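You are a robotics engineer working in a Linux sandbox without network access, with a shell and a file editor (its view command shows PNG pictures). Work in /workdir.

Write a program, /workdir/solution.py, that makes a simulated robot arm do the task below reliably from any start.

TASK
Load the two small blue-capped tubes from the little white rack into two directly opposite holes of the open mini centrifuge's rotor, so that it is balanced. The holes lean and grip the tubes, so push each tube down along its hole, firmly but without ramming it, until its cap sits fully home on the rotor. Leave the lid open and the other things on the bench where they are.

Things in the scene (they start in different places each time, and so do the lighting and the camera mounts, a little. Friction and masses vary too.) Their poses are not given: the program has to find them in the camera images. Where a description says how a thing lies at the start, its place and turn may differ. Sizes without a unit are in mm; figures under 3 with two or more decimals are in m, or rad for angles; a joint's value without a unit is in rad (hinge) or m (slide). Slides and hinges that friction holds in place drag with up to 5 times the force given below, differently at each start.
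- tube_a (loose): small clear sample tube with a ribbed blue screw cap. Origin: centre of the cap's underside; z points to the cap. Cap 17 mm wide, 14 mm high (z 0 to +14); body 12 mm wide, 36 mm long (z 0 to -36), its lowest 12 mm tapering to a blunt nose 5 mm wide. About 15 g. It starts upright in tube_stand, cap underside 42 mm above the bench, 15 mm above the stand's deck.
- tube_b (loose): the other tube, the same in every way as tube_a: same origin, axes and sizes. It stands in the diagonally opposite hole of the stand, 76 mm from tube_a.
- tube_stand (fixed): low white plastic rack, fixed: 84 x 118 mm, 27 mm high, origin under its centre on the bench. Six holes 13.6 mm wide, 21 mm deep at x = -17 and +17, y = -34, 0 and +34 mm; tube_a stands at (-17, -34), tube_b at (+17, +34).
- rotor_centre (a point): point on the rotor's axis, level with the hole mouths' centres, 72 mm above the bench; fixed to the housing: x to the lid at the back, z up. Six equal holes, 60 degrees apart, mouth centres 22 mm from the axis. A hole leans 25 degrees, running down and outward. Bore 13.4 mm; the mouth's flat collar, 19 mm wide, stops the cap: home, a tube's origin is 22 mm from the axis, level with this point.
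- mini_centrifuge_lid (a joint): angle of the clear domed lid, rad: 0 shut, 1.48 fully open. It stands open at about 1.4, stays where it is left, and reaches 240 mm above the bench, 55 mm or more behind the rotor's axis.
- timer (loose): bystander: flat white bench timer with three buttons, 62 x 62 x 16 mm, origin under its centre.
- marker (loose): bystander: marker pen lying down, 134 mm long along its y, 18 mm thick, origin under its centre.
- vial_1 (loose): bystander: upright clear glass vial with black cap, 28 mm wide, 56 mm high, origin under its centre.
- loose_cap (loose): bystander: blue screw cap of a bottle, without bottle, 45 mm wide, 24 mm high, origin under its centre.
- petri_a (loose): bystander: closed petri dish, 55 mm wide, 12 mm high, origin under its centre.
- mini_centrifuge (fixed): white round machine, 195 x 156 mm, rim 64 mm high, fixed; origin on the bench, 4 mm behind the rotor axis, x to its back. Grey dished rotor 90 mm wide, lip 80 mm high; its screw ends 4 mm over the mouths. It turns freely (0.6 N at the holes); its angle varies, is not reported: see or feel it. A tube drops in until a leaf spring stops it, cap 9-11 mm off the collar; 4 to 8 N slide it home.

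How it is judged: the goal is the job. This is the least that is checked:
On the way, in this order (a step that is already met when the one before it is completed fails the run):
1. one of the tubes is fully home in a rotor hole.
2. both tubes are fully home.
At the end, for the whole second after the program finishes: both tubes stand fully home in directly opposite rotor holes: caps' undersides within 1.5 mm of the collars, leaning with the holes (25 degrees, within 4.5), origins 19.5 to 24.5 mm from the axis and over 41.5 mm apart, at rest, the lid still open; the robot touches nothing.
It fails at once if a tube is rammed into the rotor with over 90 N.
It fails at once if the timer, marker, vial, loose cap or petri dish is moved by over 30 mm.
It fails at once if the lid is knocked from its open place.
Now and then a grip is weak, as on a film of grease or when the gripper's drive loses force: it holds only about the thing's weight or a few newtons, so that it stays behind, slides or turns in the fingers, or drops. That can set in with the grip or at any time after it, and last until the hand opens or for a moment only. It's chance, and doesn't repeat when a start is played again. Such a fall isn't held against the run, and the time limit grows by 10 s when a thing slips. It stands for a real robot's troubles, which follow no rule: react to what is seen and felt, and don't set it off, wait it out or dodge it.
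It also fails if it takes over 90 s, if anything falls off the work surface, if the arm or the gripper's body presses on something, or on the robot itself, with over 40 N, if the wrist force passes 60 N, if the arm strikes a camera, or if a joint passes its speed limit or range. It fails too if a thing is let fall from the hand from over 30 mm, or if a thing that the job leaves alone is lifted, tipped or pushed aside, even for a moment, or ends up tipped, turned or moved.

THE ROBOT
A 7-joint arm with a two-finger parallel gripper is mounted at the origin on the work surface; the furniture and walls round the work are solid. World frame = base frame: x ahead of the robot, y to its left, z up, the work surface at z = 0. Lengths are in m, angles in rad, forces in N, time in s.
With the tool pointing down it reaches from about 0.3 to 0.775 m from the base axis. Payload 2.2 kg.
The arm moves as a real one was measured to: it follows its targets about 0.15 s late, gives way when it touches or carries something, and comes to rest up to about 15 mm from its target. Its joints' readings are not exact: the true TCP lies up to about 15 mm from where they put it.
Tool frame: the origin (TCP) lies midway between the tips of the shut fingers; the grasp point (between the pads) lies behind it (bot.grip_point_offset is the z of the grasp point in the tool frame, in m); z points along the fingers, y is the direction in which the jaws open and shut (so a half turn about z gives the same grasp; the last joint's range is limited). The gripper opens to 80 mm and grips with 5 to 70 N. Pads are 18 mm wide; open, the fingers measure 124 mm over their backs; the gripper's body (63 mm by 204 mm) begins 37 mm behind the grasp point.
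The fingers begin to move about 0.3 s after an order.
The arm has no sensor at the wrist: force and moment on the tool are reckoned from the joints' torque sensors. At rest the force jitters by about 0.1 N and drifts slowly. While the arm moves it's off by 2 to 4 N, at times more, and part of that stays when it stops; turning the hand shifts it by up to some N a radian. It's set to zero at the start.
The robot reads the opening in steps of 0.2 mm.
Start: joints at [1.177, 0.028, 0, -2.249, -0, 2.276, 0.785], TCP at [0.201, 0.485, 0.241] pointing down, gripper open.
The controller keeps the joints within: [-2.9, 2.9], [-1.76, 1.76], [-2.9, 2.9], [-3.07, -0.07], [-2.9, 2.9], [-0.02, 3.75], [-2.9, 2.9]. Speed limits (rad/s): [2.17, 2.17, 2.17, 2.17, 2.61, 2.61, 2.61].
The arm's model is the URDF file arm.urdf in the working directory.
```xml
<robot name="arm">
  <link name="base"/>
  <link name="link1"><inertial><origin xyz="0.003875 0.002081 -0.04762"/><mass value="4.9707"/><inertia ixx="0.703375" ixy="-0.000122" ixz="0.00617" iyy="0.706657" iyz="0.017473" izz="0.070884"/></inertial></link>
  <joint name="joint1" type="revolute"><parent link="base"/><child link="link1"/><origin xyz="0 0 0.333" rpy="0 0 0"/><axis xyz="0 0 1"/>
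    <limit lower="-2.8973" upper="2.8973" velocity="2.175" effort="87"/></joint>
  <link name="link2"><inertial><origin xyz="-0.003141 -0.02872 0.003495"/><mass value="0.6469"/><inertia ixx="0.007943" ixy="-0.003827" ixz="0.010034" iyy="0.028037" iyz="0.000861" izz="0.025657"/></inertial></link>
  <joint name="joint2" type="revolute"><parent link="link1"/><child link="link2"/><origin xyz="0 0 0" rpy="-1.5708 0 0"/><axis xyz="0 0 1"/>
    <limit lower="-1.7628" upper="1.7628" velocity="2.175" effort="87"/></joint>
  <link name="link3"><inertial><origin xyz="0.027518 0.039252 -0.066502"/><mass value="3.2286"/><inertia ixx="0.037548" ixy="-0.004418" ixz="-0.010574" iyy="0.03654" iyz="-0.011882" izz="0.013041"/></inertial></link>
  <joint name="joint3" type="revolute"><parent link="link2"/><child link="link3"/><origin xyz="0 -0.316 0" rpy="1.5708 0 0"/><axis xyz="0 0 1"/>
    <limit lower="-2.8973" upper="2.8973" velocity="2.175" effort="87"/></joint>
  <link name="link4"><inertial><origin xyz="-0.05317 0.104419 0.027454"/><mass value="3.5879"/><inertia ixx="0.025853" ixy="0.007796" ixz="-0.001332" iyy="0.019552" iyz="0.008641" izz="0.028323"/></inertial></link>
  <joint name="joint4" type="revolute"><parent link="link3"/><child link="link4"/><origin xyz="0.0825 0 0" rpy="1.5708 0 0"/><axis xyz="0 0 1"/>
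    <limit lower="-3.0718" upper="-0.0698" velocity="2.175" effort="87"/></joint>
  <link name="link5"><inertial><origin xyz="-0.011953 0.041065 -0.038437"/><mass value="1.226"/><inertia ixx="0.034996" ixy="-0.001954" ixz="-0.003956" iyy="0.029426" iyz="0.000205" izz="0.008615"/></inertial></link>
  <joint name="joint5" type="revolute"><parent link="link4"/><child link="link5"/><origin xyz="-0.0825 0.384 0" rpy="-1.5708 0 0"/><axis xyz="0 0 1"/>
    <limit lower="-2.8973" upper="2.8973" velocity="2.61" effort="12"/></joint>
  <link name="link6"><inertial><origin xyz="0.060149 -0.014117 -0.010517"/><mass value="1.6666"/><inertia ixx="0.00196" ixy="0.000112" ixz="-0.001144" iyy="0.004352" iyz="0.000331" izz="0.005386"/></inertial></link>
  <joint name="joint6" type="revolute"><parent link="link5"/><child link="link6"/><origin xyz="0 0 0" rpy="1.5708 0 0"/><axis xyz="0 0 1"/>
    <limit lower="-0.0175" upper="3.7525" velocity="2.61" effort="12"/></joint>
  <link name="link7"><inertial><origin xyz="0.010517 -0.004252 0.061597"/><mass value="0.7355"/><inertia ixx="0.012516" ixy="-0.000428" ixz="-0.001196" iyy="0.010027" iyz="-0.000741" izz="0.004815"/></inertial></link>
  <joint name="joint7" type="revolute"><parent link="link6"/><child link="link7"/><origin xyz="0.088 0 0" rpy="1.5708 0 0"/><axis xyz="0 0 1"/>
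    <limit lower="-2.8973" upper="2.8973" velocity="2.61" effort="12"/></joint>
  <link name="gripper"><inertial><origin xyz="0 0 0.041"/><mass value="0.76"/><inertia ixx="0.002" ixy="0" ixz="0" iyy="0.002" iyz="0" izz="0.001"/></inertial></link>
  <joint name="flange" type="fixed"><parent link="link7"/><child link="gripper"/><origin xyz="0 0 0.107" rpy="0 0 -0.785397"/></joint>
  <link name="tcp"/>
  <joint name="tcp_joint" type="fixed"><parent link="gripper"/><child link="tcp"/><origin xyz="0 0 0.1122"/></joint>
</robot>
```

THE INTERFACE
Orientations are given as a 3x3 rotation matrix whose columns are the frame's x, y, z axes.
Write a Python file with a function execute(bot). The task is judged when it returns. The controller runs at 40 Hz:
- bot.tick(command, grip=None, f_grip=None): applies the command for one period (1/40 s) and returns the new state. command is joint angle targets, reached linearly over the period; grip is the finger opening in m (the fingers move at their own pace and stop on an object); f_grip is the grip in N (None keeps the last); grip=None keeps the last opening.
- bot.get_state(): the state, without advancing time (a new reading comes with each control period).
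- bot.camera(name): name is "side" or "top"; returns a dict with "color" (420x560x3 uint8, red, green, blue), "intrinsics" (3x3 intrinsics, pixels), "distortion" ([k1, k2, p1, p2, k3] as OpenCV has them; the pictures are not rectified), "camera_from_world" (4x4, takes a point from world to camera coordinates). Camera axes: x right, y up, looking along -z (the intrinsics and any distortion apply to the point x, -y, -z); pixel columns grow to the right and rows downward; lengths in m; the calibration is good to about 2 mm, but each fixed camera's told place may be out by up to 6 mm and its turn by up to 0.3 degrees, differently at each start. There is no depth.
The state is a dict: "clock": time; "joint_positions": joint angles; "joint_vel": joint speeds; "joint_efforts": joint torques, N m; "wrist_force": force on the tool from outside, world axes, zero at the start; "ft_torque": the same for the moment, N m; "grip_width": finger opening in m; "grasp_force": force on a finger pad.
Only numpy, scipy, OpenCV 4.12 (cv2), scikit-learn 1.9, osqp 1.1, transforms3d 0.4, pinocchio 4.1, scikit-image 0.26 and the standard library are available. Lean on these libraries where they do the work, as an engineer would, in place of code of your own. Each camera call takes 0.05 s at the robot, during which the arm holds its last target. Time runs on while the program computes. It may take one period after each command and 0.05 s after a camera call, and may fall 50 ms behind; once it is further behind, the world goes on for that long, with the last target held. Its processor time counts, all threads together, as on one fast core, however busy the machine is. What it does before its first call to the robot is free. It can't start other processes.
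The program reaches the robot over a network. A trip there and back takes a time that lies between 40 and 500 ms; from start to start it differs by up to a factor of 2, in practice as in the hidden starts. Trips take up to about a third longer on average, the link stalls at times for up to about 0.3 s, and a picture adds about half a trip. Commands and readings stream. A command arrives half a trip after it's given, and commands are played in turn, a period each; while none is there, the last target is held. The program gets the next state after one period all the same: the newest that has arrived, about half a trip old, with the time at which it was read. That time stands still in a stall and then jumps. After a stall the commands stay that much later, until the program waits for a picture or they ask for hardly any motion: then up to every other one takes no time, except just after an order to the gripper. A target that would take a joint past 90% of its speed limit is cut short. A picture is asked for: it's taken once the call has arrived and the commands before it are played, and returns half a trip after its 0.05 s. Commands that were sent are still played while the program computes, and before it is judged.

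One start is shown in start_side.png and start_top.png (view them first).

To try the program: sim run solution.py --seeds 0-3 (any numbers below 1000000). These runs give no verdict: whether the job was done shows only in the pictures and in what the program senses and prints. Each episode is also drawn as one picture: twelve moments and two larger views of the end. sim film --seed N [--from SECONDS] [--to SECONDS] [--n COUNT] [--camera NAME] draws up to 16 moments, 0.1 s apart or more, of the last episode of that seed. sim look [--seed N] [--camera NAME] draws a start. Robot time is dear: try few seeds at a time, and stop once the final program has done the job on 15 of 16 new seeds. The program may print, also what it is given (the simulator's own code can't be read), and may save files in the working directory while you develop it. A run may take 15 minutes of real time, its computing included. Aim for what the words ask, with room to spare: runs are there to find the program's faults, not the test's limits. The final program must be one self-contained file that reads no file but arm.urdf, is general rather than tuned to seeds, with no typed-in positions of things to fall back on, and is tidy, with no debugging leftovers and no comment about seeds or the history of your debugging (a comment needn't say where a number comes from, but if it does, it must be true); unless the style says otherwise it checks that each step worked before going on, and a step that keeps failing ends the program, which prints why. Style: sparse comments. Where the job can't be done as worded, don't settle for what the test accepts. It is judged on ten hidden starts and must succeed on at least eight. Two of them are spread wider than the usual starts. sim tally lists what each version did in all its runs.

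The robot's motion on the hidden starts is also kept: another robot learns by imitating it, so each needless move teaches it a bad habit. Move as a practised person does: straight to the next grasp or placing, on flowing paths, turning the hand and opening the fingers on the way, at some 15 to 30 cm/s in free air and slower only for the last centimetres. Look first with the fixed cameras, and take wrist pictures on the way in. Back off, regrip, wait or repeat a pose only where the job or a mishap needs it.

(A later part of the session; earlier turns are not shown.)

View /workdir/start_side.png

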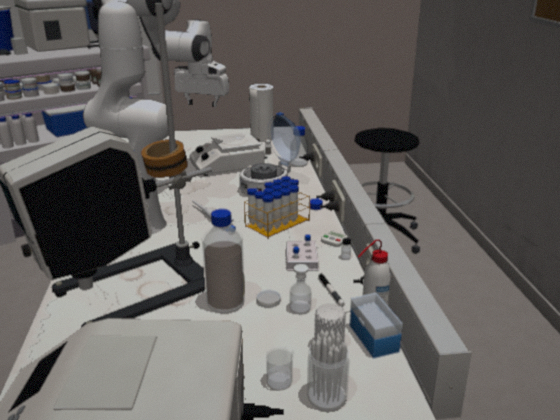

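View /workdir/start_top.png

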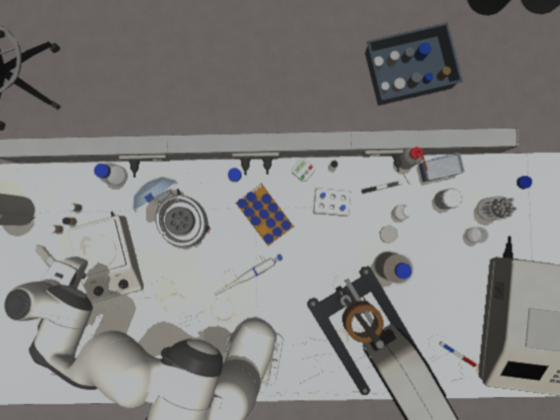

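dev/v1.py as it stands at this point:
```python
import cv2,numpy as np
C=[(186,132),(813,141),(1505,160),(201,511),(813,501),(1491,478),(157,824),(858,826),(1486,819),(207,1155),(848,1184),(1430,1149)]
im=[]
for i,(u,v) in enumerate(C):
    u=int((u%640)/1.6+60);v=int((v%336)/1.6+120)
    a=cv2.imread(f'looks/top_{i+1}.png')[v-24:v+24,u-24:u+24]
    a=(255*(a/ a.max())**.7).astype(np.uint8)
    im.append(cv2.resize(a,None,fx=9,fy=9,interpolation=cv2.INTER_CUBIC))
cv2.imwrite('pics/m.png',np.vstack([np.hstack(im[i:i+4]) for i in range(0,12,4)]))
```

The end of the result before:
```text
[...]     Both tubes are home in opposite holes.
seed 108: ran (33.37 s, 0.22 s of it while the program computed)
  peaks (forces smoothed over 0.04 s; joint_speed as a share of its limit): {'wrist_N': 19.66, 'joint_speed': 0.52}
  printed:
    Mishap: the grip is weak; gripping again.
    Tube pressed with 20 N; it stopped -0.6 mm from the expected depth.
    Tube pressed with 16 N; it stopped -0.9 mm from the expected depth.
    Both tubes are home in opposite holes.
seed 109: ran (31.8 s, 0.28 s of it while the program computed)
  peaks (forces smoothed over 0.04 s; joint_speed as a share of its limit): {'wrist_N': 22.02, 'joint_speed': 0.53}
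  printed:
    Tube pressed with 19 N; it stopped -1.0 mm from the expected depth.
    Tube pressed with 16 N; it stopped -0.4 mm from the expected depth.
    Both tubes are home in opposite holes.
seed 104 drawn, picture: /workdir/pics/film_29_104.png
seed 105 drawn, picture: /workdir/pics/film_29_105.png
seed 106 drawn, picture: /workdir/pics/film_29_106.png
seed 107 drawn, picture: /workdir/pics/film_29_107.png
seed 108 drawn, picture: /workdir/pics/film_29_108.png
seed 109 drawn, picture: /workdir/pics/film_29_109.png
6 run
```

```bash
cd /workdir; sim run solution.py --seeds 110-115; sim tally; md5sum solution.py; python3 -c "
import cv2,glob,numpy as np
im=[]
for s in range(100,116):
    a=cv2.resize(cv2.imread(glob.glob(f'pics/film_*_{s}.png')[0])[845:975,125:425],None,fx=2,fy=2,interpolation=cv2.INTER_CUBIC);cv2.putText(a,str(s),(5,250),0,.7,(0,0,255),2);im.append(a)
im+=[im[0]*0]*2
cv2.imwrite('pics/m.png',np.vstack([np.hstack(im[i:i+3]) for i in range(0,18,3)]))"
```

View /workdir/pics/m.png

```text
seed 110: ran (32.23 s, 0.41 s of it while the program computed)
  peaks (forces smoothed over 0.04 s; joint_speed as a share of its limit): {'wrist_N': 22.77, 'joint_speed': 0.38}
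  printed:
    Tube pressed with 20 N; it stopped -0.1 mm from the expected depth.
    Tube pressed with 18 N; it stopped -0.8 mm from the expected depth.
    Both tubes are home in opposite holes.
seed 111: ran (1.65 s)
  peaks (forces smoothed over 0.04 s; joint_speed as a share of its limit): {'wrist_N': 0.08, 'joint_speed': 0.0}
  printed:
    Stopped: the centrifuge's rotor is not to be seen.
seed 112: ran (34.05 s, 0.12 s of it while the program computed)
  peaks (forces smoothed over 0.04 s; joint_speed as a share of its limit): {'wrist_N': 31.45, 'joint_speed': 0.44}
  printed:
    Mishap: the grip is weak; gripping again.
    Tube pressed with 31 N; it stopped +0.8 mm from the expected depth.
    Tube pressed with 18 N; it stopped -0.4 mm from the expected depth.
    Both tubes are home in opposite holes.
seed 113: ran (35.25 s, 0.24 s of it while the program computed)
  peaks (forces smoothed over 0.04 s; joint_speed as a share of its limit): {'wrist_N': 20.3, 'joint_speed': 0.52}
  printed:
    Tube pressed with 16 N; it stopped -0.1 mm from the expected depth.
    Mishap: the grip is weak; gripping again.
    Mishap: the grip is weak; gripping again.
    Tube pressed with 18 N; it stopped -1.7 mm from the expected depth.
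    Both tubes are home in opposite holes.
seed 114: ran (32.0 s, 0.26 s of it while the program computed)
  peaks (forces smoothed over 0.04 s; joint_speed as a share of its limit): {'wrist_N': 24.77, 'joint_speed': 0.53}
  printed:
    Tube pressed with 18 N; it stopped +0.4 mm from the expected depth.
    Tube pressed with 19 N; it stopped -0.6 mm from the expected depth.
    Both tubes are home in opposite holes.
seed 115: ran (31.14 s, 0.22 s of it while the program computed)
  peaks (forces smoothed over 0.04 s; joint_speed as a share of its limit): {'wrist_N': 22.21, 'joint_speed': 0.47}
  printed:
    Tube pressed with 17 N; it stopped -0.6 mm from the expected depth.
    Tube pressed with 18 N; it stopped -1.6 mm from the expected depth.
    Both tubes are home in opposite holes.
seed 110 drawn, picture: /workdir/pics/film_35_110.png
seed 112 drawn, picture: /workdir/pics/film_35_112.png
seed 113 drawn, picture: /workdir/pics/film_35_113.png
seed 114 drawn, picture: /workdir/pics/film_35_114.png
seed 115 drawn, picture: /workdir/pics/film_35_115.png
6 run
version 1, dev/probe.py: 1 runs, on seeds 0; peak wrist force 0 N, highest fall 0 mm, largest shift of a thing to be left alone 0 mm
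version 2, dev/probe2.py: 1 runs, on seeds 0; peak wrist force 2 N, highest fall 0 mm, largest shift of a thing to be left alone 0 mm
version 3, dev/run.py: 1 runs, on seeds 0; peak wrist force 27 N, highest fall 0 mm, largest shift of a thing to be left alone 0 mm
version 4, dev/run.py: 4 runs, on seeds 1-4; peak wrist force 24 N, highest fall 0 mm, largest shift of a thing to be left alone 0 mm
version 5, dev/run.py: 4 runs, on seeds 5-8; peak wrist force 21 N, highest fall 0 mm, largest shift of a thing to be left alone 0 mm
version 6, dev/fault.py: 1 runs, on seeds 11; peak wrist force 23 N, highest fall 0 mm, largest shift of a thing to be left alone 0 mm
version 7, dev/fault.py: 2 runs, on seeds 9-10; peak wrist force 29 N, highest fall 10 mm, largest shift of a thing to be left alone 0 mm
version 8, dev/fault.py: 3 runs, on seeds 9-11; peak wrist force 25 N, highest fall 26 mm, largest shift of a thing to be left alone 0 mm
version 9, dev/fault.py: 2 runs, on seeds 12-13; peak wrist force 23 N, highest fall 17 mm, largest shift of a thing to be left alone 0 mm
version 10, solution.py as it stands: 16 runs, on seeds 100-115; peak wrist force 31 N, highest fall 1 mm, largest shift of a thing to be left alone 0 mm
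26750524846f94407947d6f3428debc7  solution.py
Traceback (most recent call last):
  File "<string>", line 5, in <module>
    a=cv2.resize(cv2.imread(glob.glob(f'pics/film_*_{s}.png')[0])[845:975,125:425],None,fx=2,fy=2,interpolation=cv2.INTER_CUBIC);cv2.putText(a,str(s),(5,250),0,.7,(0,0,255),2);im.append(a)
                            ~~~~~~~~~~~~~~~~~~~~~~~~~~~~~~~~~^^^
IndexError: list index out of range
```

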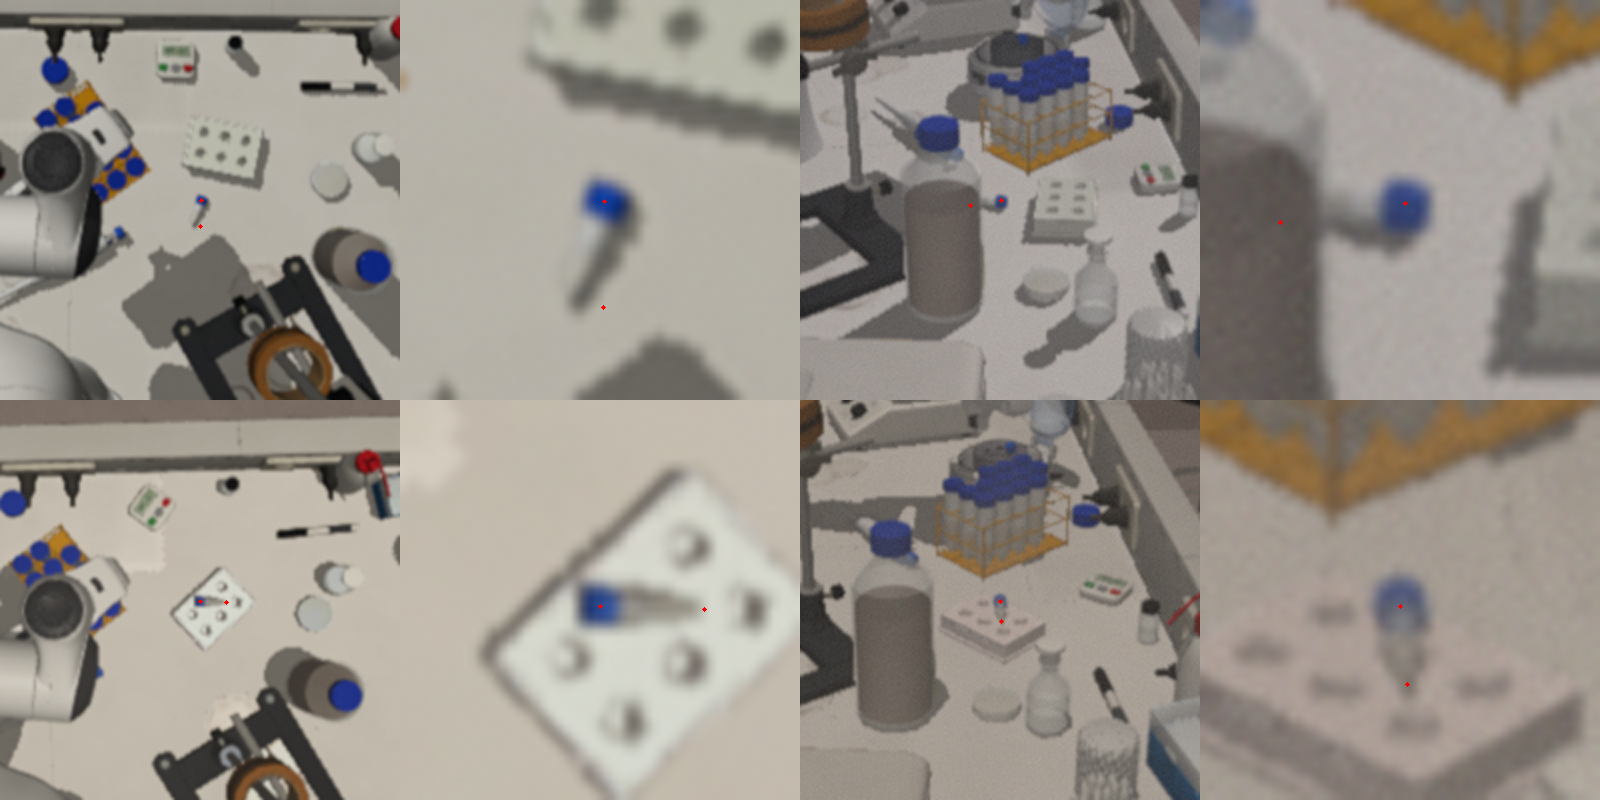

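```bash
cd /workdir && md5sum solution.py && sim look --seed 111 --camera top; ls -t pics | head; ls; cat parts/b_vision.py
```

```bash
cd /workdir && cat dev/t5.py; echo ------; cat dev/probe.py; echo -----; cat dev/t6.py; sim tally | tail -20
```

```text
26750524846f94407947d6f3428debc7  solution.py
picture: /workdir/pics/look_62.png
look_62.png
film_35_115.png
film_35_114.png
film_35_113.png
film_35_112.png
film_35_110.png
film_29_109.png
film_29_108.png
film_29_107.png
film_29_106.png
arm.urdf
data
dev
looks
parts
pics
solution.py
start_side.png
start_top.png
# ---------------------------------------------------------------- pictures

class Picture:
    """One camera frame. `error` is the camera's shift, turn and focal-length error."""

    def __init__(self, name, shot):
        self.name = name
        self.intrinsics, self.distortion = shot["intrinsics"], shot["distortion"]
        transform = np.diag([1.0, -1.0, -1.0]) @ shot["camera_from_world"][:3]
        self.rotation = transform[:, :3]
        self.origin = -self.rotation.T @ transform[:, 3]
        colours = shot["color"][::6, ::6].reshape(-1, 3).astype(np.float32)
        brightness = colours.sum(axis=1)
        white = np.median(colours[brightness >= np.percentile(brightness, 85)], axis=0)
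        red, green, blue = cv2.split(shot["color"] / white)
        self.grey = (red + green + blue) / 3
        self.blue = blue - red

    def project(self, points, error):
        local = (points - self.origin - error[:3]) @ (pin.exp3(error[3:6]) @ self.rotation).T
        zoomed = self.intrinsics @ np.diag([1 + error[6], 1 + error[6], 1])
        pixels, _ = cv2.projectPoints(local.reshape(-1, 1, 3), np.zeros(3), np.zeros(3), zoomed, self.distortion)
        return pixels.reshape(*local.shape[:-1], 2)

    def locate(self, pixel, height, error):
        flat = cv2.undistortPoints(np.array([[pixel]], float), self.intrinsics, self.distortion).ravel()
        ray = np.r_[flat / (1 + error[6]), 1] @ pin.exp3(error[3:6]) @ self.rotation
        origin = self.origin + error[:3]
        return origin + ray * (height - origin[2]) / ray[2]


def sample(image, pixels, method=cv2.INTER_LANCZOS4):
    grid = pixels.reshape(-1, *pixels.shape[-2:]).astype(np.float32)
    return cv2.remap(image, grid, None, method, borderMode=cv2.BORDER_REPLICATE).reshape(pixels.shape[:-1])


def edge_score(image, dark_pixels, light_pixels):
    dark, light = (sample(image, pixels, cv2.INTER_LINEAR) for pixels in (dark_pixels, light_pixels))
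    return np.tanh((light - dark) / (np.abs(light + dark) + 0.1) / 0.12).mean(axis=-1)


def silhouette(pixels, count=48):
    """Evenly spaced points on the convex hull, with their outward normals."""
    corners = pixels[ConvexHull(pixels).vertices]
    corners = np.vstack([corners, corners[:1]])
    length = np.r_[0, np.cumsum(np.linalg.norm(np.diff(corners, axis=0), axis=1))]
    steps = np.linspace(0, length[-1], count, endpoint=False)
    points = np.column_stack([np.interp(steps, length, c) for c in corners.T])
    tangents = unit(np.roll(points, -1, axis=0) - np.roll(points, 1, axis=0))
    return points, tangents[:, ::-1] * [1, -1]


def edge_offsets(image, points, normals):
    """Distance along each normal to the steepest rise, and whether there is a clear one."""
    steps = np.linspace(-2, 2, 41)
    profile = sample(image, points[:, None] + steps[:, None] * normals[:, None])
    slope = profile[:, 10:] - profile[:, :-10]
    peak = slope.argmax(axis=1)
    strength = slope.max(axis=1)
    clear = (peak > 0) & (peak < 30) & (strength > max(0.015, 0.25 * np.median(strength)))
    return steps[peak + 5], clear


def match_outline(image, points, normals, reach):
    """Shift that lays an outline on edges which brighten along the normals, and its covariance."""
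    steps = np.arange(-reach, reach + 0.01, 0.75)
    shifts = np.stack(np.meshgrid(steps, steps), axis=-1).reshape(-1, 1, 2)
    score = edge_score(image, points - 0.8 * normals + shifts, points + 0.8 * normals + shifts)
    shift = shifts[score.argmax(), 0]
    design = np.c_[normals, np.ones(len(points))]  # blur may grow or shrink the outline
    for _ in range(2):
        offsets, clear = edge_offsets(image, points + shift, normals)
        weight = clear.astype(float)
        for _ in range(5):
            spread = np.linalg.inv(design.T @ (weight[:, None] * design) + np.diag([0.01, 0.01, 5]))
            fit = spread @ design.T @ (weight * offsets)
            weight = clear / (1 + ((offsets - design @ fit) / 0.35) ** 2)
        shift = shift + fit[:2]
    if weight.mean() < 0.45 or abs(fit[2]) > 0.6:
        return None
    return shift, spread[:2, :2] * len(points) / 2


def blue_spots(picture):
    """Centres and areas, in pixels, of the compact, strongly blue patches."""
    spots = []
    for region in regionprops(label(picture.blue > 0.2)):
        if 5 <= region.area <= 80:
            window = tuple(slice(max(s.start - 2, 0), s.stop + 2) for s in region.slice)
            patch = picture.blue[window]
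            row, column = ndimage.center_of_mass(np.clip(patch / patch.max() - 0.2, 0, 0.5))
            spots.append((np.array([column + window[1].start, row + window[0].start]),
                          np.sum(patch > patch.max() / 2)))
    return spots


# ---------------------------------------------------------------- estimation

def loop(x, y, z):
    """Closed curve from the Fourier coefficients of its coordinates, given in mm."""
    return np.column_stack([np.polyval(c[::-1], np.exp(1j * turn(48))).real for c in (x, y, z)]) / 1000


# Outlines on link 6, fitted to pictures: the dark disc on top and the light plate in the side cover.
DISC = loop([88.8, 34.2], [72.7, -7.6, -1.3], [-0.5, 33.3j, -0.9j])
COVER = loop([16.5, 36.5, -3.9, -1.5], [0, 23.1j, -2.6j, 1.6j], [52.4, 1.3, -1.8])
CAP_BLUR = np.vstack([circle(z * UP, UP, 0.0067, 16) for z in (-0.0055, 0.0055)])  # a cap's apparent size
# This arm's mean joint offsets as fitted to pictures; only the filter's first guess.
USUAL_OFFSETS = np.array([-0.8, 8.2, 4.6, -7.2, 18.5, 0.0, 5.0]) / 1000


def pad_corners(width, side):
    return np.array(list(product((-0.008, 0.008), side * (width / 2 + np.array([0, 0.008])), (-0.0174, -0.0014))))


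# Edges as they appear from above (the rotor, the bowl floor, the rim): half length, half width,
# height, and +1 where the picture brightens outwards.
BOWL_EDGES = ((0.0455, 0.0455, 0.062, 1), (0.063, 0.0565, 0.039, -1), (0.073, 0.065, 0.064, 1))


def bowl_edge(edge, lid_angle, phases, shift=0.0):
    length, width, height, polarity = edge
    back, across = (heading(lid_angle + quarter)[..., None, :] for quarter in (0, np.pi / 2))
    return ((length + polarity * shift) * np.cos(phases)[:, None] * back
            + (width + polarity * shift) * np.sin(phases)[:, None] * across + height * UP)


def rotor_corners(centre):
    """The cylinder that the rotor appears to be in the blurred top view."""
    return np.vstack([circle(np.r_[centre, z], UP, ROTOR_RADIUS) for z in (0.074, 0.046)])


JOINTS, ROTOR, HELD = slice(0, 7), slice(21, 23), slice(23, 26)
CAMERAS = {"top": slice(7, 14), "side": slice(14, 21)}
CAPS = (slice(26, 29), slice(29, 32))


class Scene:
    """Kalman filter over joint offsets, camera errors, the rotor's centre and the caps' centres."""

    def __init__(self):
        camera = [0.003] * 3 + [0.002] * 3 + [0.002]
        self.x = np.r_[USUAL_OFFSETS, np.zeros(25)]
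        self.cov = np.diag(np.r_[[0.005] * 7, camera, camera, [0.03] * 11] ** 2)
        self.axes, self.strays = [UP, UP], np.zeros((2, 3))  # a stray is a fallen cap's shift
        self.rotor_angle = self.lid_angle = None

    @property
    def offsets(self):
        return self.x[JOINTS]

    @property
    def rotor(self):
        return np.r_[self.x[ROTOR], ROTOR_Z]

    @property
    def stand(self):
        first, second = (self.x[part] for part in CAPS)
        return pin.SE3(pin.exp3((bearing(second - first) - np.arctan2(34, 17)) * UP), (first + second) / 2 * [1, 1, 0])

    def cap(self, tube):
        return self.x[CAPS[tube]] + self.strays[tube]

    def standing(self, tube):
        return self.axes[tube][2] > 0.5

    def hole(self, angle):
        """Mouth centre and upward axis of the hole at this angle."""
        out = heading(angle)
        return self.rotor + HOLE_CIRCLE * out, np.cos(HOLE_LEAN) * UP - np.sin(HOLE_LEAN) * out

    def project(self, picture, points, x=None):
        return picture.project(points, (self.x if x is None else x)[CAMERAS[picture.name]])

    def locate(self, picture, pixel, height):
        return picture.locate(pixel, height, self.x[CAMERAS[picture.name]])

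    def reset(self, part, value, sigma):
        self.x[part] = value
        self.cov[part, :] = self.cov[:, part] = 0
        self.cov[part, part] = np.eye(len(value)) * np.square(sigma)

    def linearise(self, model):
        value = model(self.x)
        return value, np.column_stack([model(self.x + d) - value for d in 1e-5 * np.eye(len(self.x))]) / 1e-5

    def update(self, jac, residual, noise):
        inverse = np.linalg.inv(jac @ self.cov @ jac.T + noise)
        if residual @ inverse @ residual > 16:
            return False
        gain = self.cov @ jac.T @ inverse
        self.x = self.x + gain @ residual
        self.cov = self.cov - gain @ jac @ self.cov
        return True

    def see_point(self, picture, point, pixel, sigma):
        expected, jac = self.linearise(lambda x: self.project(picture, point(x), x))
        return self.update(jac, pixel - expected, sigma**2 * np.eye(2))

    def see_shape(self, picture, image, shape, sigma, polarity=1):
        """Look for a convex shape where it is expected, and learn from where it is."""
        _, jac = self.linearise(lambda x: self.project(picture, shape(x).mean(axis=0), x))
        reach = min(12, 1 + 3.5 * np.sqrt(np.diag(jac @ self.cov @ jac.T).max()))
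        points, normals = silhouette(self.project(picture, shape(self.x)))
        keep = np.all((points > 2) & (points < np.array(image.shape[::-1]) - 3), axis=1)
        match = match_outline(image, points[keep], polarity * normals[keep], reach) if keep.mean() > 0.6 else None
        return match is not None and self.update(jac, match[0], sigma**2 * match[1])

    def see_wrist(self, picture, q):
        wrist = pose(q + self.offsets, WRIST)
        facing = wrist.rotation.T @ unit(picture.origin - wrist.translation)
        seen = False
        for outline, polarity, in_view in ((DISC, 1, facing[1] > 0.75), (COVER, -1, facing[2] > 0.6)):
            if in_view:
                seen |= self.see_shape(picture, picture.grey, lambda x: place(pose(q + x[JOINTS], WRIST), outline),
                                       0.15, polarity)
        return seen

    def see_pad(self, side, q, width):
        tool = pose(q + self.offsets)
        view = tool.rotation.T @ unit(side.origin - tool.translation)
        if abs(view[0]) > 0.45 and abs(view[1]) > 0.35:
            pad = pad_corners(width, -np.sign(view[1]))
            self.see_shape(side, side.grey, lambda x: place(pose(q + x[JOINTS]), pad), 0.3)

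    def cap_spots(self, top, height):
        """Pixels and places of the blue spots that are the size of a cap."""
        found = []
        for pixel, area in blue_spots(top):
            point = self.locate(top, pixel, height)
            width = np.sqrt(4 * area / np.pi) * (top.origin[2] - height) / top.intrinsics[0, 0]
            if 0.012 < width < 0.024:
                found.append((pixel, point))
        return found

    def find_tubes(self, top, side):
        def misfit(pair):
            return abs(np.linalg.norm(pair[0][1] - pair[1][1]) - TUBE_SPACING)

        spots = [s for s in self.cap_spots(top, STAND_CAP_Z) if 0.3 < np.linalg.norm(s[1][:2]) < 0.8]
        pair = min(combinations(spots, 2), key=misfit, default=None)
        if pair is None or misfit(pair) > 0.005:
            raise Failure("the two tubes are not to be seen in the stand")
        for part, (pixel, point) in zip(CAPS, pair):
            self.reset(part, point, [0.03, 0.03, 0.0002])
            self.see_point(top, lambda x: x[part] + 0.004 * UP, pixel, 0.15)
            self.see_shape(side, 1 - side.blue, lambda x: x[part] + CAP_BLUR, 0.3)

    def find_rotor(self, top):
        """Search round every blue spot, as the tab on top of the open lid, for the centrifuge's edges."""
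        spots = cv2.GaussianBlur(top.blue, (0, 0), 1.5) - cv2.GaussianBlur(top.blue, (0, 0), 4)
        angles, ring = turn(150), turn(16)
        reaches = np.arange(0.055, 0.088, 0.003)[:, None, None] * heading(angles)
        inner, outer = (np.concatenate([bowl_edge(edge, angles, ring, 0.002 * side) for edge in BOWL_EDGES], axis=1)
                        for side in (-1, 1))
        candidates = []
        for peak in peak_local_max(spots, min_distance=6, threshold_abs=0.06, num_peaks=30):
            tab = self.locate(top, peak[::-1], LID_TOP)
            if 0.3 < np.linalg.norm(tab[:2]) < 0.85:
                origin = np.r_[tab[:2], ROTOR_Z]
                pixel = self.project(top, origin)
                scale = (self.project(top, origin + 0.01 * np.eye(3)) - pixel) / 0.01
                dark, light = ((edge - ROTOR_Z * UP) @ scale + (pixel - reaches @ scale)[:, :, None]
                               for edge in (inner, outer))
                score = edge_score(top.grey, dark, light)
                best = np.unravel_index(score.argmax(), score.shape)
                candidates.append((score[best], origin - reaches[best], angles[best[1]]))
        if not candidates:
            raise Failure("the centrifuge's lid is not to be seen")
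        _, centre, self.lid_angle = max(candidates, key=lambda c: c[0])
        outlines = [silhouette(self.project(top, rotor_corners(centre[:2])), 96)]
        for edge in BOWL_EDGES[1:]:
            ellipse = centre * [1, 1, 0] + bowl_edge(edge, self.lid_angle, turn(48))
            points, normals = silhouette(self.project(top, ellipse))
            outlines.append((points, edge[3] * normals))
        match = match_outline(top.grey, *np.concatenate(outlines, axis=1), 1.5)
        if match is None:
            raise Failure("the centrifuge's rotor is not to be seen")
        self.reset(ROTOR, centre[:2], 0.03)
        self.see_point(top, lambda x: np.r_[x[ROTOR], ROTOR_Z], self.project(top, centre) + match[0], 0.15)
        self.find_holes(top)

    def find_holes(self, top):
        """The rotor's angle, from the sixth harmonic of the darkness round the hole circle."""
        angles = turn(120)
        ring = self.rotor + np.linspace(0.019, 0.027, 5)[:, None, None] * heading(angles)
        brightness = np.log(sample(top.grey, self.project(top, ring)).clip(0.02))
        dark = ndimage.black_tophat(brightness, size=(1, 15), mode="wrap")
        self.rotor_angle = np.angle(np.mean(dark * np.exp(6j * angles))) / 6

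    def nearest_hole(self, angle):
        return angle + wrap(6 * (self.rotor_angle - angle)) / 6

    def take(self, tube, q):
        """Carry a cap's place over into the frame of the hand that has shut on it."""
        stray = self.strays[tube]
        held, jac = self.linearise(lambda x: pose(q + x[JOINTS]).actInv(x[CAPS[tube]] + stray) * [1, 0, 1])
        self.reset(HELD, held, 0.03)
        jac[:, HELD] -= np.eye(3)
        self.update(jac, np.zeros(3), 0.0005**2 * np.eye(3))

    def cap_in_rotor(self, top, hole, gap=0.0):
        """Present angle of a hole if a cap is seen in it, this far off the collar; otherwise None."""
        mouth, axis = self.hole(hole)
        expected = mouth + (gap + 0.01) * axis - self.rotor
        for _, point in self.cap_spots(top, ROTOR_Z + expected[2]):
            out = point - self.rotor
            turned = wrap(bearing(out) - hole)
            if abs(np.hypot(*out[:2]) - np.hypot(*expected[:2])) < 0.005 and abs(turned) < 0.8:
                return hole + turned
        return None

    def find_fallen(self, tube, pictures, first_pictures, other_cap):
        """Look for a cap that is neither the other tube's nor part of the bench, and for how its tube lies."""
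        (top, side), (first_top, first_side) = pictures, first_pictures
        for pixel, _ in self.cap_spots(top, 0.03):
            strayed = np.linalg.norm(pixel - self.project(top, self.x[CAPS[tube]])) > 5
            if (np.linalg.norm(pixel - self.project(top, other_cap)) < 4
                    or strayed and sample(first_top.blue, pixel[None])[0] > 0.2):
                continue
            ray = np.array([self.locate(top, pixel, z + 0.003) - 0.003 * UP for z in np.arange(140) / 1000])
            fresh = side.blue - strayed * first_side.blue.clip(0)
            blue = sample(cv2.GaussianBlur(fresh, (0, 0), 1.5), self.project(side, ray))
            on_stand = np.all(np.abs(self.stand.actInv(self.locate(top, pixel, 0.04))[:2]) < STAND_SIZE[:2] + 0.003)
            rests = [STAND_SIZE[2] + LYING_CAP_Z, STAND_CAP_Z] if on_stand else [LYING_CAP_Z]
            height = ray[blue.argmax(), 2] - 0.002 if blue.max() > 0.1 else rests[0]
            rest = min(rests, key=lambda z: abs(z - height))
            if abs(rest - height) > 0.012:
                raise Failure("a tube has fallen where it can't be picked up")
            cap = ray[round(rest * 1000)]
            self.strays[tube] = cap - self.x[CAPS[tube]]
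            if rest == STAND_CAP_Z:
                self.axes[tube] = unit(min(cap - place(self.stand, STAND_PIVOTS), key=np.linalg.norm))
            else:
                self.axes[tube] = self.lying_axis(tube, top, first_top)
            return True
        return False

    def lying_axis(self, tube, top, first_top):
        """The clear body and its shadow show as a narrow streak of change that runs out from the cap."""
        change = np.log((top.grey + 0.05) / (first_top.grey + 0.05))
        change[cv2.dilate(first_top.blue, np.ones((3, 3))) > 0.1] = 0
        change = np.clip(128 + 100 * change, 0, 255).astype(np.uint8)
        streaks = cv2.absdiff(change, cv2.medianBlur(change, 15)).astype(np.float32)
        angles = turn(120)
        body = self.cap(tube) - np.linspace(0.014, 0.038, 9)[:, None, None] * heading(angles)
        score = np.tanh(sample(streaks, self.project(top, body)) / 15).mean(axis=0)
        angle = angles[ndimage.gaussian_filter1d(score, 3, mode="wrap").argmax()]

        # A shadow shifts the streak sideways, but its edges still run along the tube.
        along, across = np.meshgrid(np.arange(-36, -16), np.arange(-10, 11), indexing="ij")
        patch = (along[..., None] * heading(angle) + across[..., None] * heading(angle + np.pi / 2)) / 1000
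        slope = np.gradient(sample(change.astype(np.float32), self.project(top, self.cap(tube) + patch)))
        angle += 0.7 * np.clip(np.angle(np.sum((slope[1] - 1j * slope[0]) ** 2)) / 2, -0.5, 0.5)
        return np.cos(LYING_PITCH) * heading(angle) + np.sin(LYING_PITCH) * UP
```

```text
from lib import pickle,glob,least_squares
import time
exec(open('parts/a_head.py').read()+open('parts/b_vision.py').read())
d=pickle.load(open(sorted(glob.glob('data/p*.pkl'))[0],'rb'));out=[];rows=[]
for s in range(14,50):
    sh=dict(d['top'][0],color=cv2.imread(f'looks/top_{s}.png')[:,:,::-1].copy());t=time.process_time();top=Picture('top',sh);sc=Scene()
    sc.find_rotor(top);t1=time.process_time()-t
    try:sc.find_tubes(top,Picture('side',d['side'][0]))
    except Failure as e:print(e)
    print(s,sc.rotor,np.degrees([sc.lid_angle,sc.rotor_angle]),sc.cap(0),sc.cap(1),np.linalg.norm(sc.cap(0)-sc.cap(1)).round(4),sample(top.blue,sc.project(top,sc.cap(0)[None])),round(t1,2))
    c=np.round(sc.project(top,sc.rotor)).astype(int)-20;a=sh['color'][c[1]:c[1]+40,c[0]:c[0]+40,::-1];im=cv2.resize((255*(a/a.max())**.7).astype('u1'),None,fx=6,fy=6,interpolation=cv2.INTER_CUBIC)
    P=np.vstack([silhouette(sc.project(top,rotor_corners(sc.x[ROTOR])))[0]]+[sc.project(top,circle(*sc.hole(sc.rotor_angle+k*np.pi/3),.0067,12)) for k in range(6)]+[sc.project(top,sc.rotor+.004*UP)])
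    row=[]
    for k,e in enumerate(BOWL_EDGES):
        W=rotor_corners(sc.x[ROTOR]) if k==0 else sc.rotor*[1,1,0]+bowl_edge(e,sc.lid_angle,turn(96));p,n=silhouette(sc.project(top,W),96);o,cl=edge_offsets(top.grey,p,n*e[3]);P=np.vstack([P,p[::2]])
        an=np.arctan2(-n[:,0],-n[:,1]);v=top.origin-sc.rotor;ac=an-np.arctan2(v[1],v[0]);al=an-sc.lid_angle
        A=np.c_[an*0+1,np.cos(ac),np.sin(ac),np.cos(2*(al if k else ac)),np.sin(2*al)][cl];row.append(least_squares(lambda z:A@z-o[cl]*e[3]*3.1,np.zeros(5),loss='cauchy').x)
    rows.append(row)
    for p in P:cv2.circle(im,tuple(((p-c+.5)*6).astype(int)),0,(0,0,255),-1)
    out.append(im)
cv2.imwrite('pics/m.png',np.vstack([np.hstack(out[i:i+6]) for i in range(0,36,6)]))
print(np.mean(rows,0),np.std(rows,0),sep='\n')
------
import numpy as np, pickle, time, os
def execute(bot):
    out={'top':[], 'side':[]}
    s=bot.get_state(); print(s, bot.grip_point_offset, [a for a in dir(bot) if a[0]!='_'])
    for i in range(4):
        for n in ('top','side'):
            c=bot.camera(n); out[n].append(c); print(n, bot.get_state()['clock'])
    for n in out:
        c=out[n][0]; print(n,{k:v for k,v in c.items() if k!='color'})
    k=len([f for f in os.listdir('data') if f.startswith('p')])
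    pickle.dump(out,open('data/p%d.pkl'%time.time_ns(),'wb'))
-----
from lib import pickle,glob
import sys;sys.path.insert(0,'.')
from solution import *
d=pickle.load(open(sorted(glob.glob('data/p*.pkl'))[0],'rb'))
def harm(sc,top,mode):
    an=turn(120);rs=np.linspace(.018,.028,6);L=np.log(sample(top.grey,sc.project(top,sc.rotor+rs[:,None,None]*heading(an))).clip(.02))
    if mode==0:dk=-L
    else:
        dk=ndimage.black_tophat(L,size=(1,15),mode='wrap')
        if mode==2:dk=np.tanh(dk/np.percentile(dk,85))
    h=np.mean(dk*np.exp(6j*an));return np.degrees(np.angle(h)/6),abs(h)
out=[];E=[]
for s in range(50):
    sh=dict(d['top'][0],color=cv2.imread(f'looks/top_{s}.png')[:,:,::-1].copy());top=Picture('top',sh);sc=Scene();sc.find_rotor(top);r=np.array([harm(sc,top,m) for m in range(3)]);df=(r[:,0]-r[0,0]+30)%60-30;E.append(df)
    if abs(df).max()>2.5 or s in(19,29,38,44,48,49,11):
        print(s,r[:,0].round(1),r[:,1].round(3));c=np.round(sc.project(top,sc.rotor)).astype(int)-13;a=top.grey[c[1]:c[1]+26,c[0]:c[0]+26];lo,hi=a[4:-4,4:-4].min(),a[5:-5,5:-5].max()
        im=cv2.cvtColor(cv2.resize((255*((a-lo)/(hi-lo)).clip(0,1)**.6).astype('u1'),None,fx=16,fy=16,interpolation=cv2.INTER_CUBIC),8)
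        for m,col in((0,(0,0,255)),(2,(0,255,0))):
            for k in range(6):
                for p in sc.project(top,circle(*sc.hole(np.radians(r[m,0]+60*k)),.0067,16)):cv2.circle(im,tuple(((p-c+.5)*16).astype(int)),1,col,-1)
        out.append(im)
print(np.median(E,0),np.std(E,0));out+=[out[0]*0]*(-len(out)%4);cv2.imwrite('pics/m.png',np.vstack([np.hstack(out[i:i+4]) for i in range(0,len(out),4)]))
for f in sorted(glob.glob('data/r*.pkl')):
    e=pickle.load(open(f,'rb'));sc=Scene();sc.x=e['x'];T=[Picture('top',p[1]) for p in e['pics'] if p[0]=='top']
    sp=[p for _,p in sc.cap_spots(T[-1],.081) if np.linalg.norm(p-sc.rotor)<.035]
    print(np.round([[harm(sc,t,m)[0] for m in range(3)] for t in T[:2]],1).tolist())
version 1, dev/probe.py: 1 runs, on seeds 0; peak wrist force 0 N, highest fall 0 mm, largest shift of a thing to be left alone 0 mm
version 2, dev/probe2.py: 1 runs, on seeds 0; peak wrist force 2 N, highest fall 0 mm, largest shift of a thing to be left alone 0 mm
version 3, dev/run.py: 1 runs, on seeds 0; peak wrist force 27 N, highest fall 0 mm, largest shift of a thing to be left alone 0 mm
version 4, dev/run.py: 4 runs, on seeds 1-4; peak wrist force 24 N, highest fall 0 mm, largest shift of a thing to be left alone 0 mm
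version 5, dev/run.py: 4 runs, on seeds 5-8; peak wrist force 21 N, highest fall 0 mm, largest shift of a thing to be left alone 0 mm
version 6, dev/fault.py: 1 runs, on seeds 11; peak wrist force 23 N, highest fall 0 mm, largest shift of a thing to be left alone 0 mm
version 7, dev/fault.py: 2 runs, on seeds 9-10; peak wrist force 29 N, highest fall 10 mm, largest shift of a thing to be left alone 0 mm
version 8, dev/fault.py: 3 runs, on seeds 9-11; peak wrist force 25 N, highest fall 26 mm, largest shift of a thing to be left alone 0 mm
version 9, dev/fault.py: 2 runs, on seeds 12-13; peak wrist force 23 N, highest fall 17 mm, largest shift of a thing to be left alone 0 mm
version 10, solution.py as it stands: 16 runs, on seeds 100-115; peak wrist force 31 N, highest fall 1 mm, largest shift of a thing to be left alone 0 mm
```

View /workdir/pics/look_62.png

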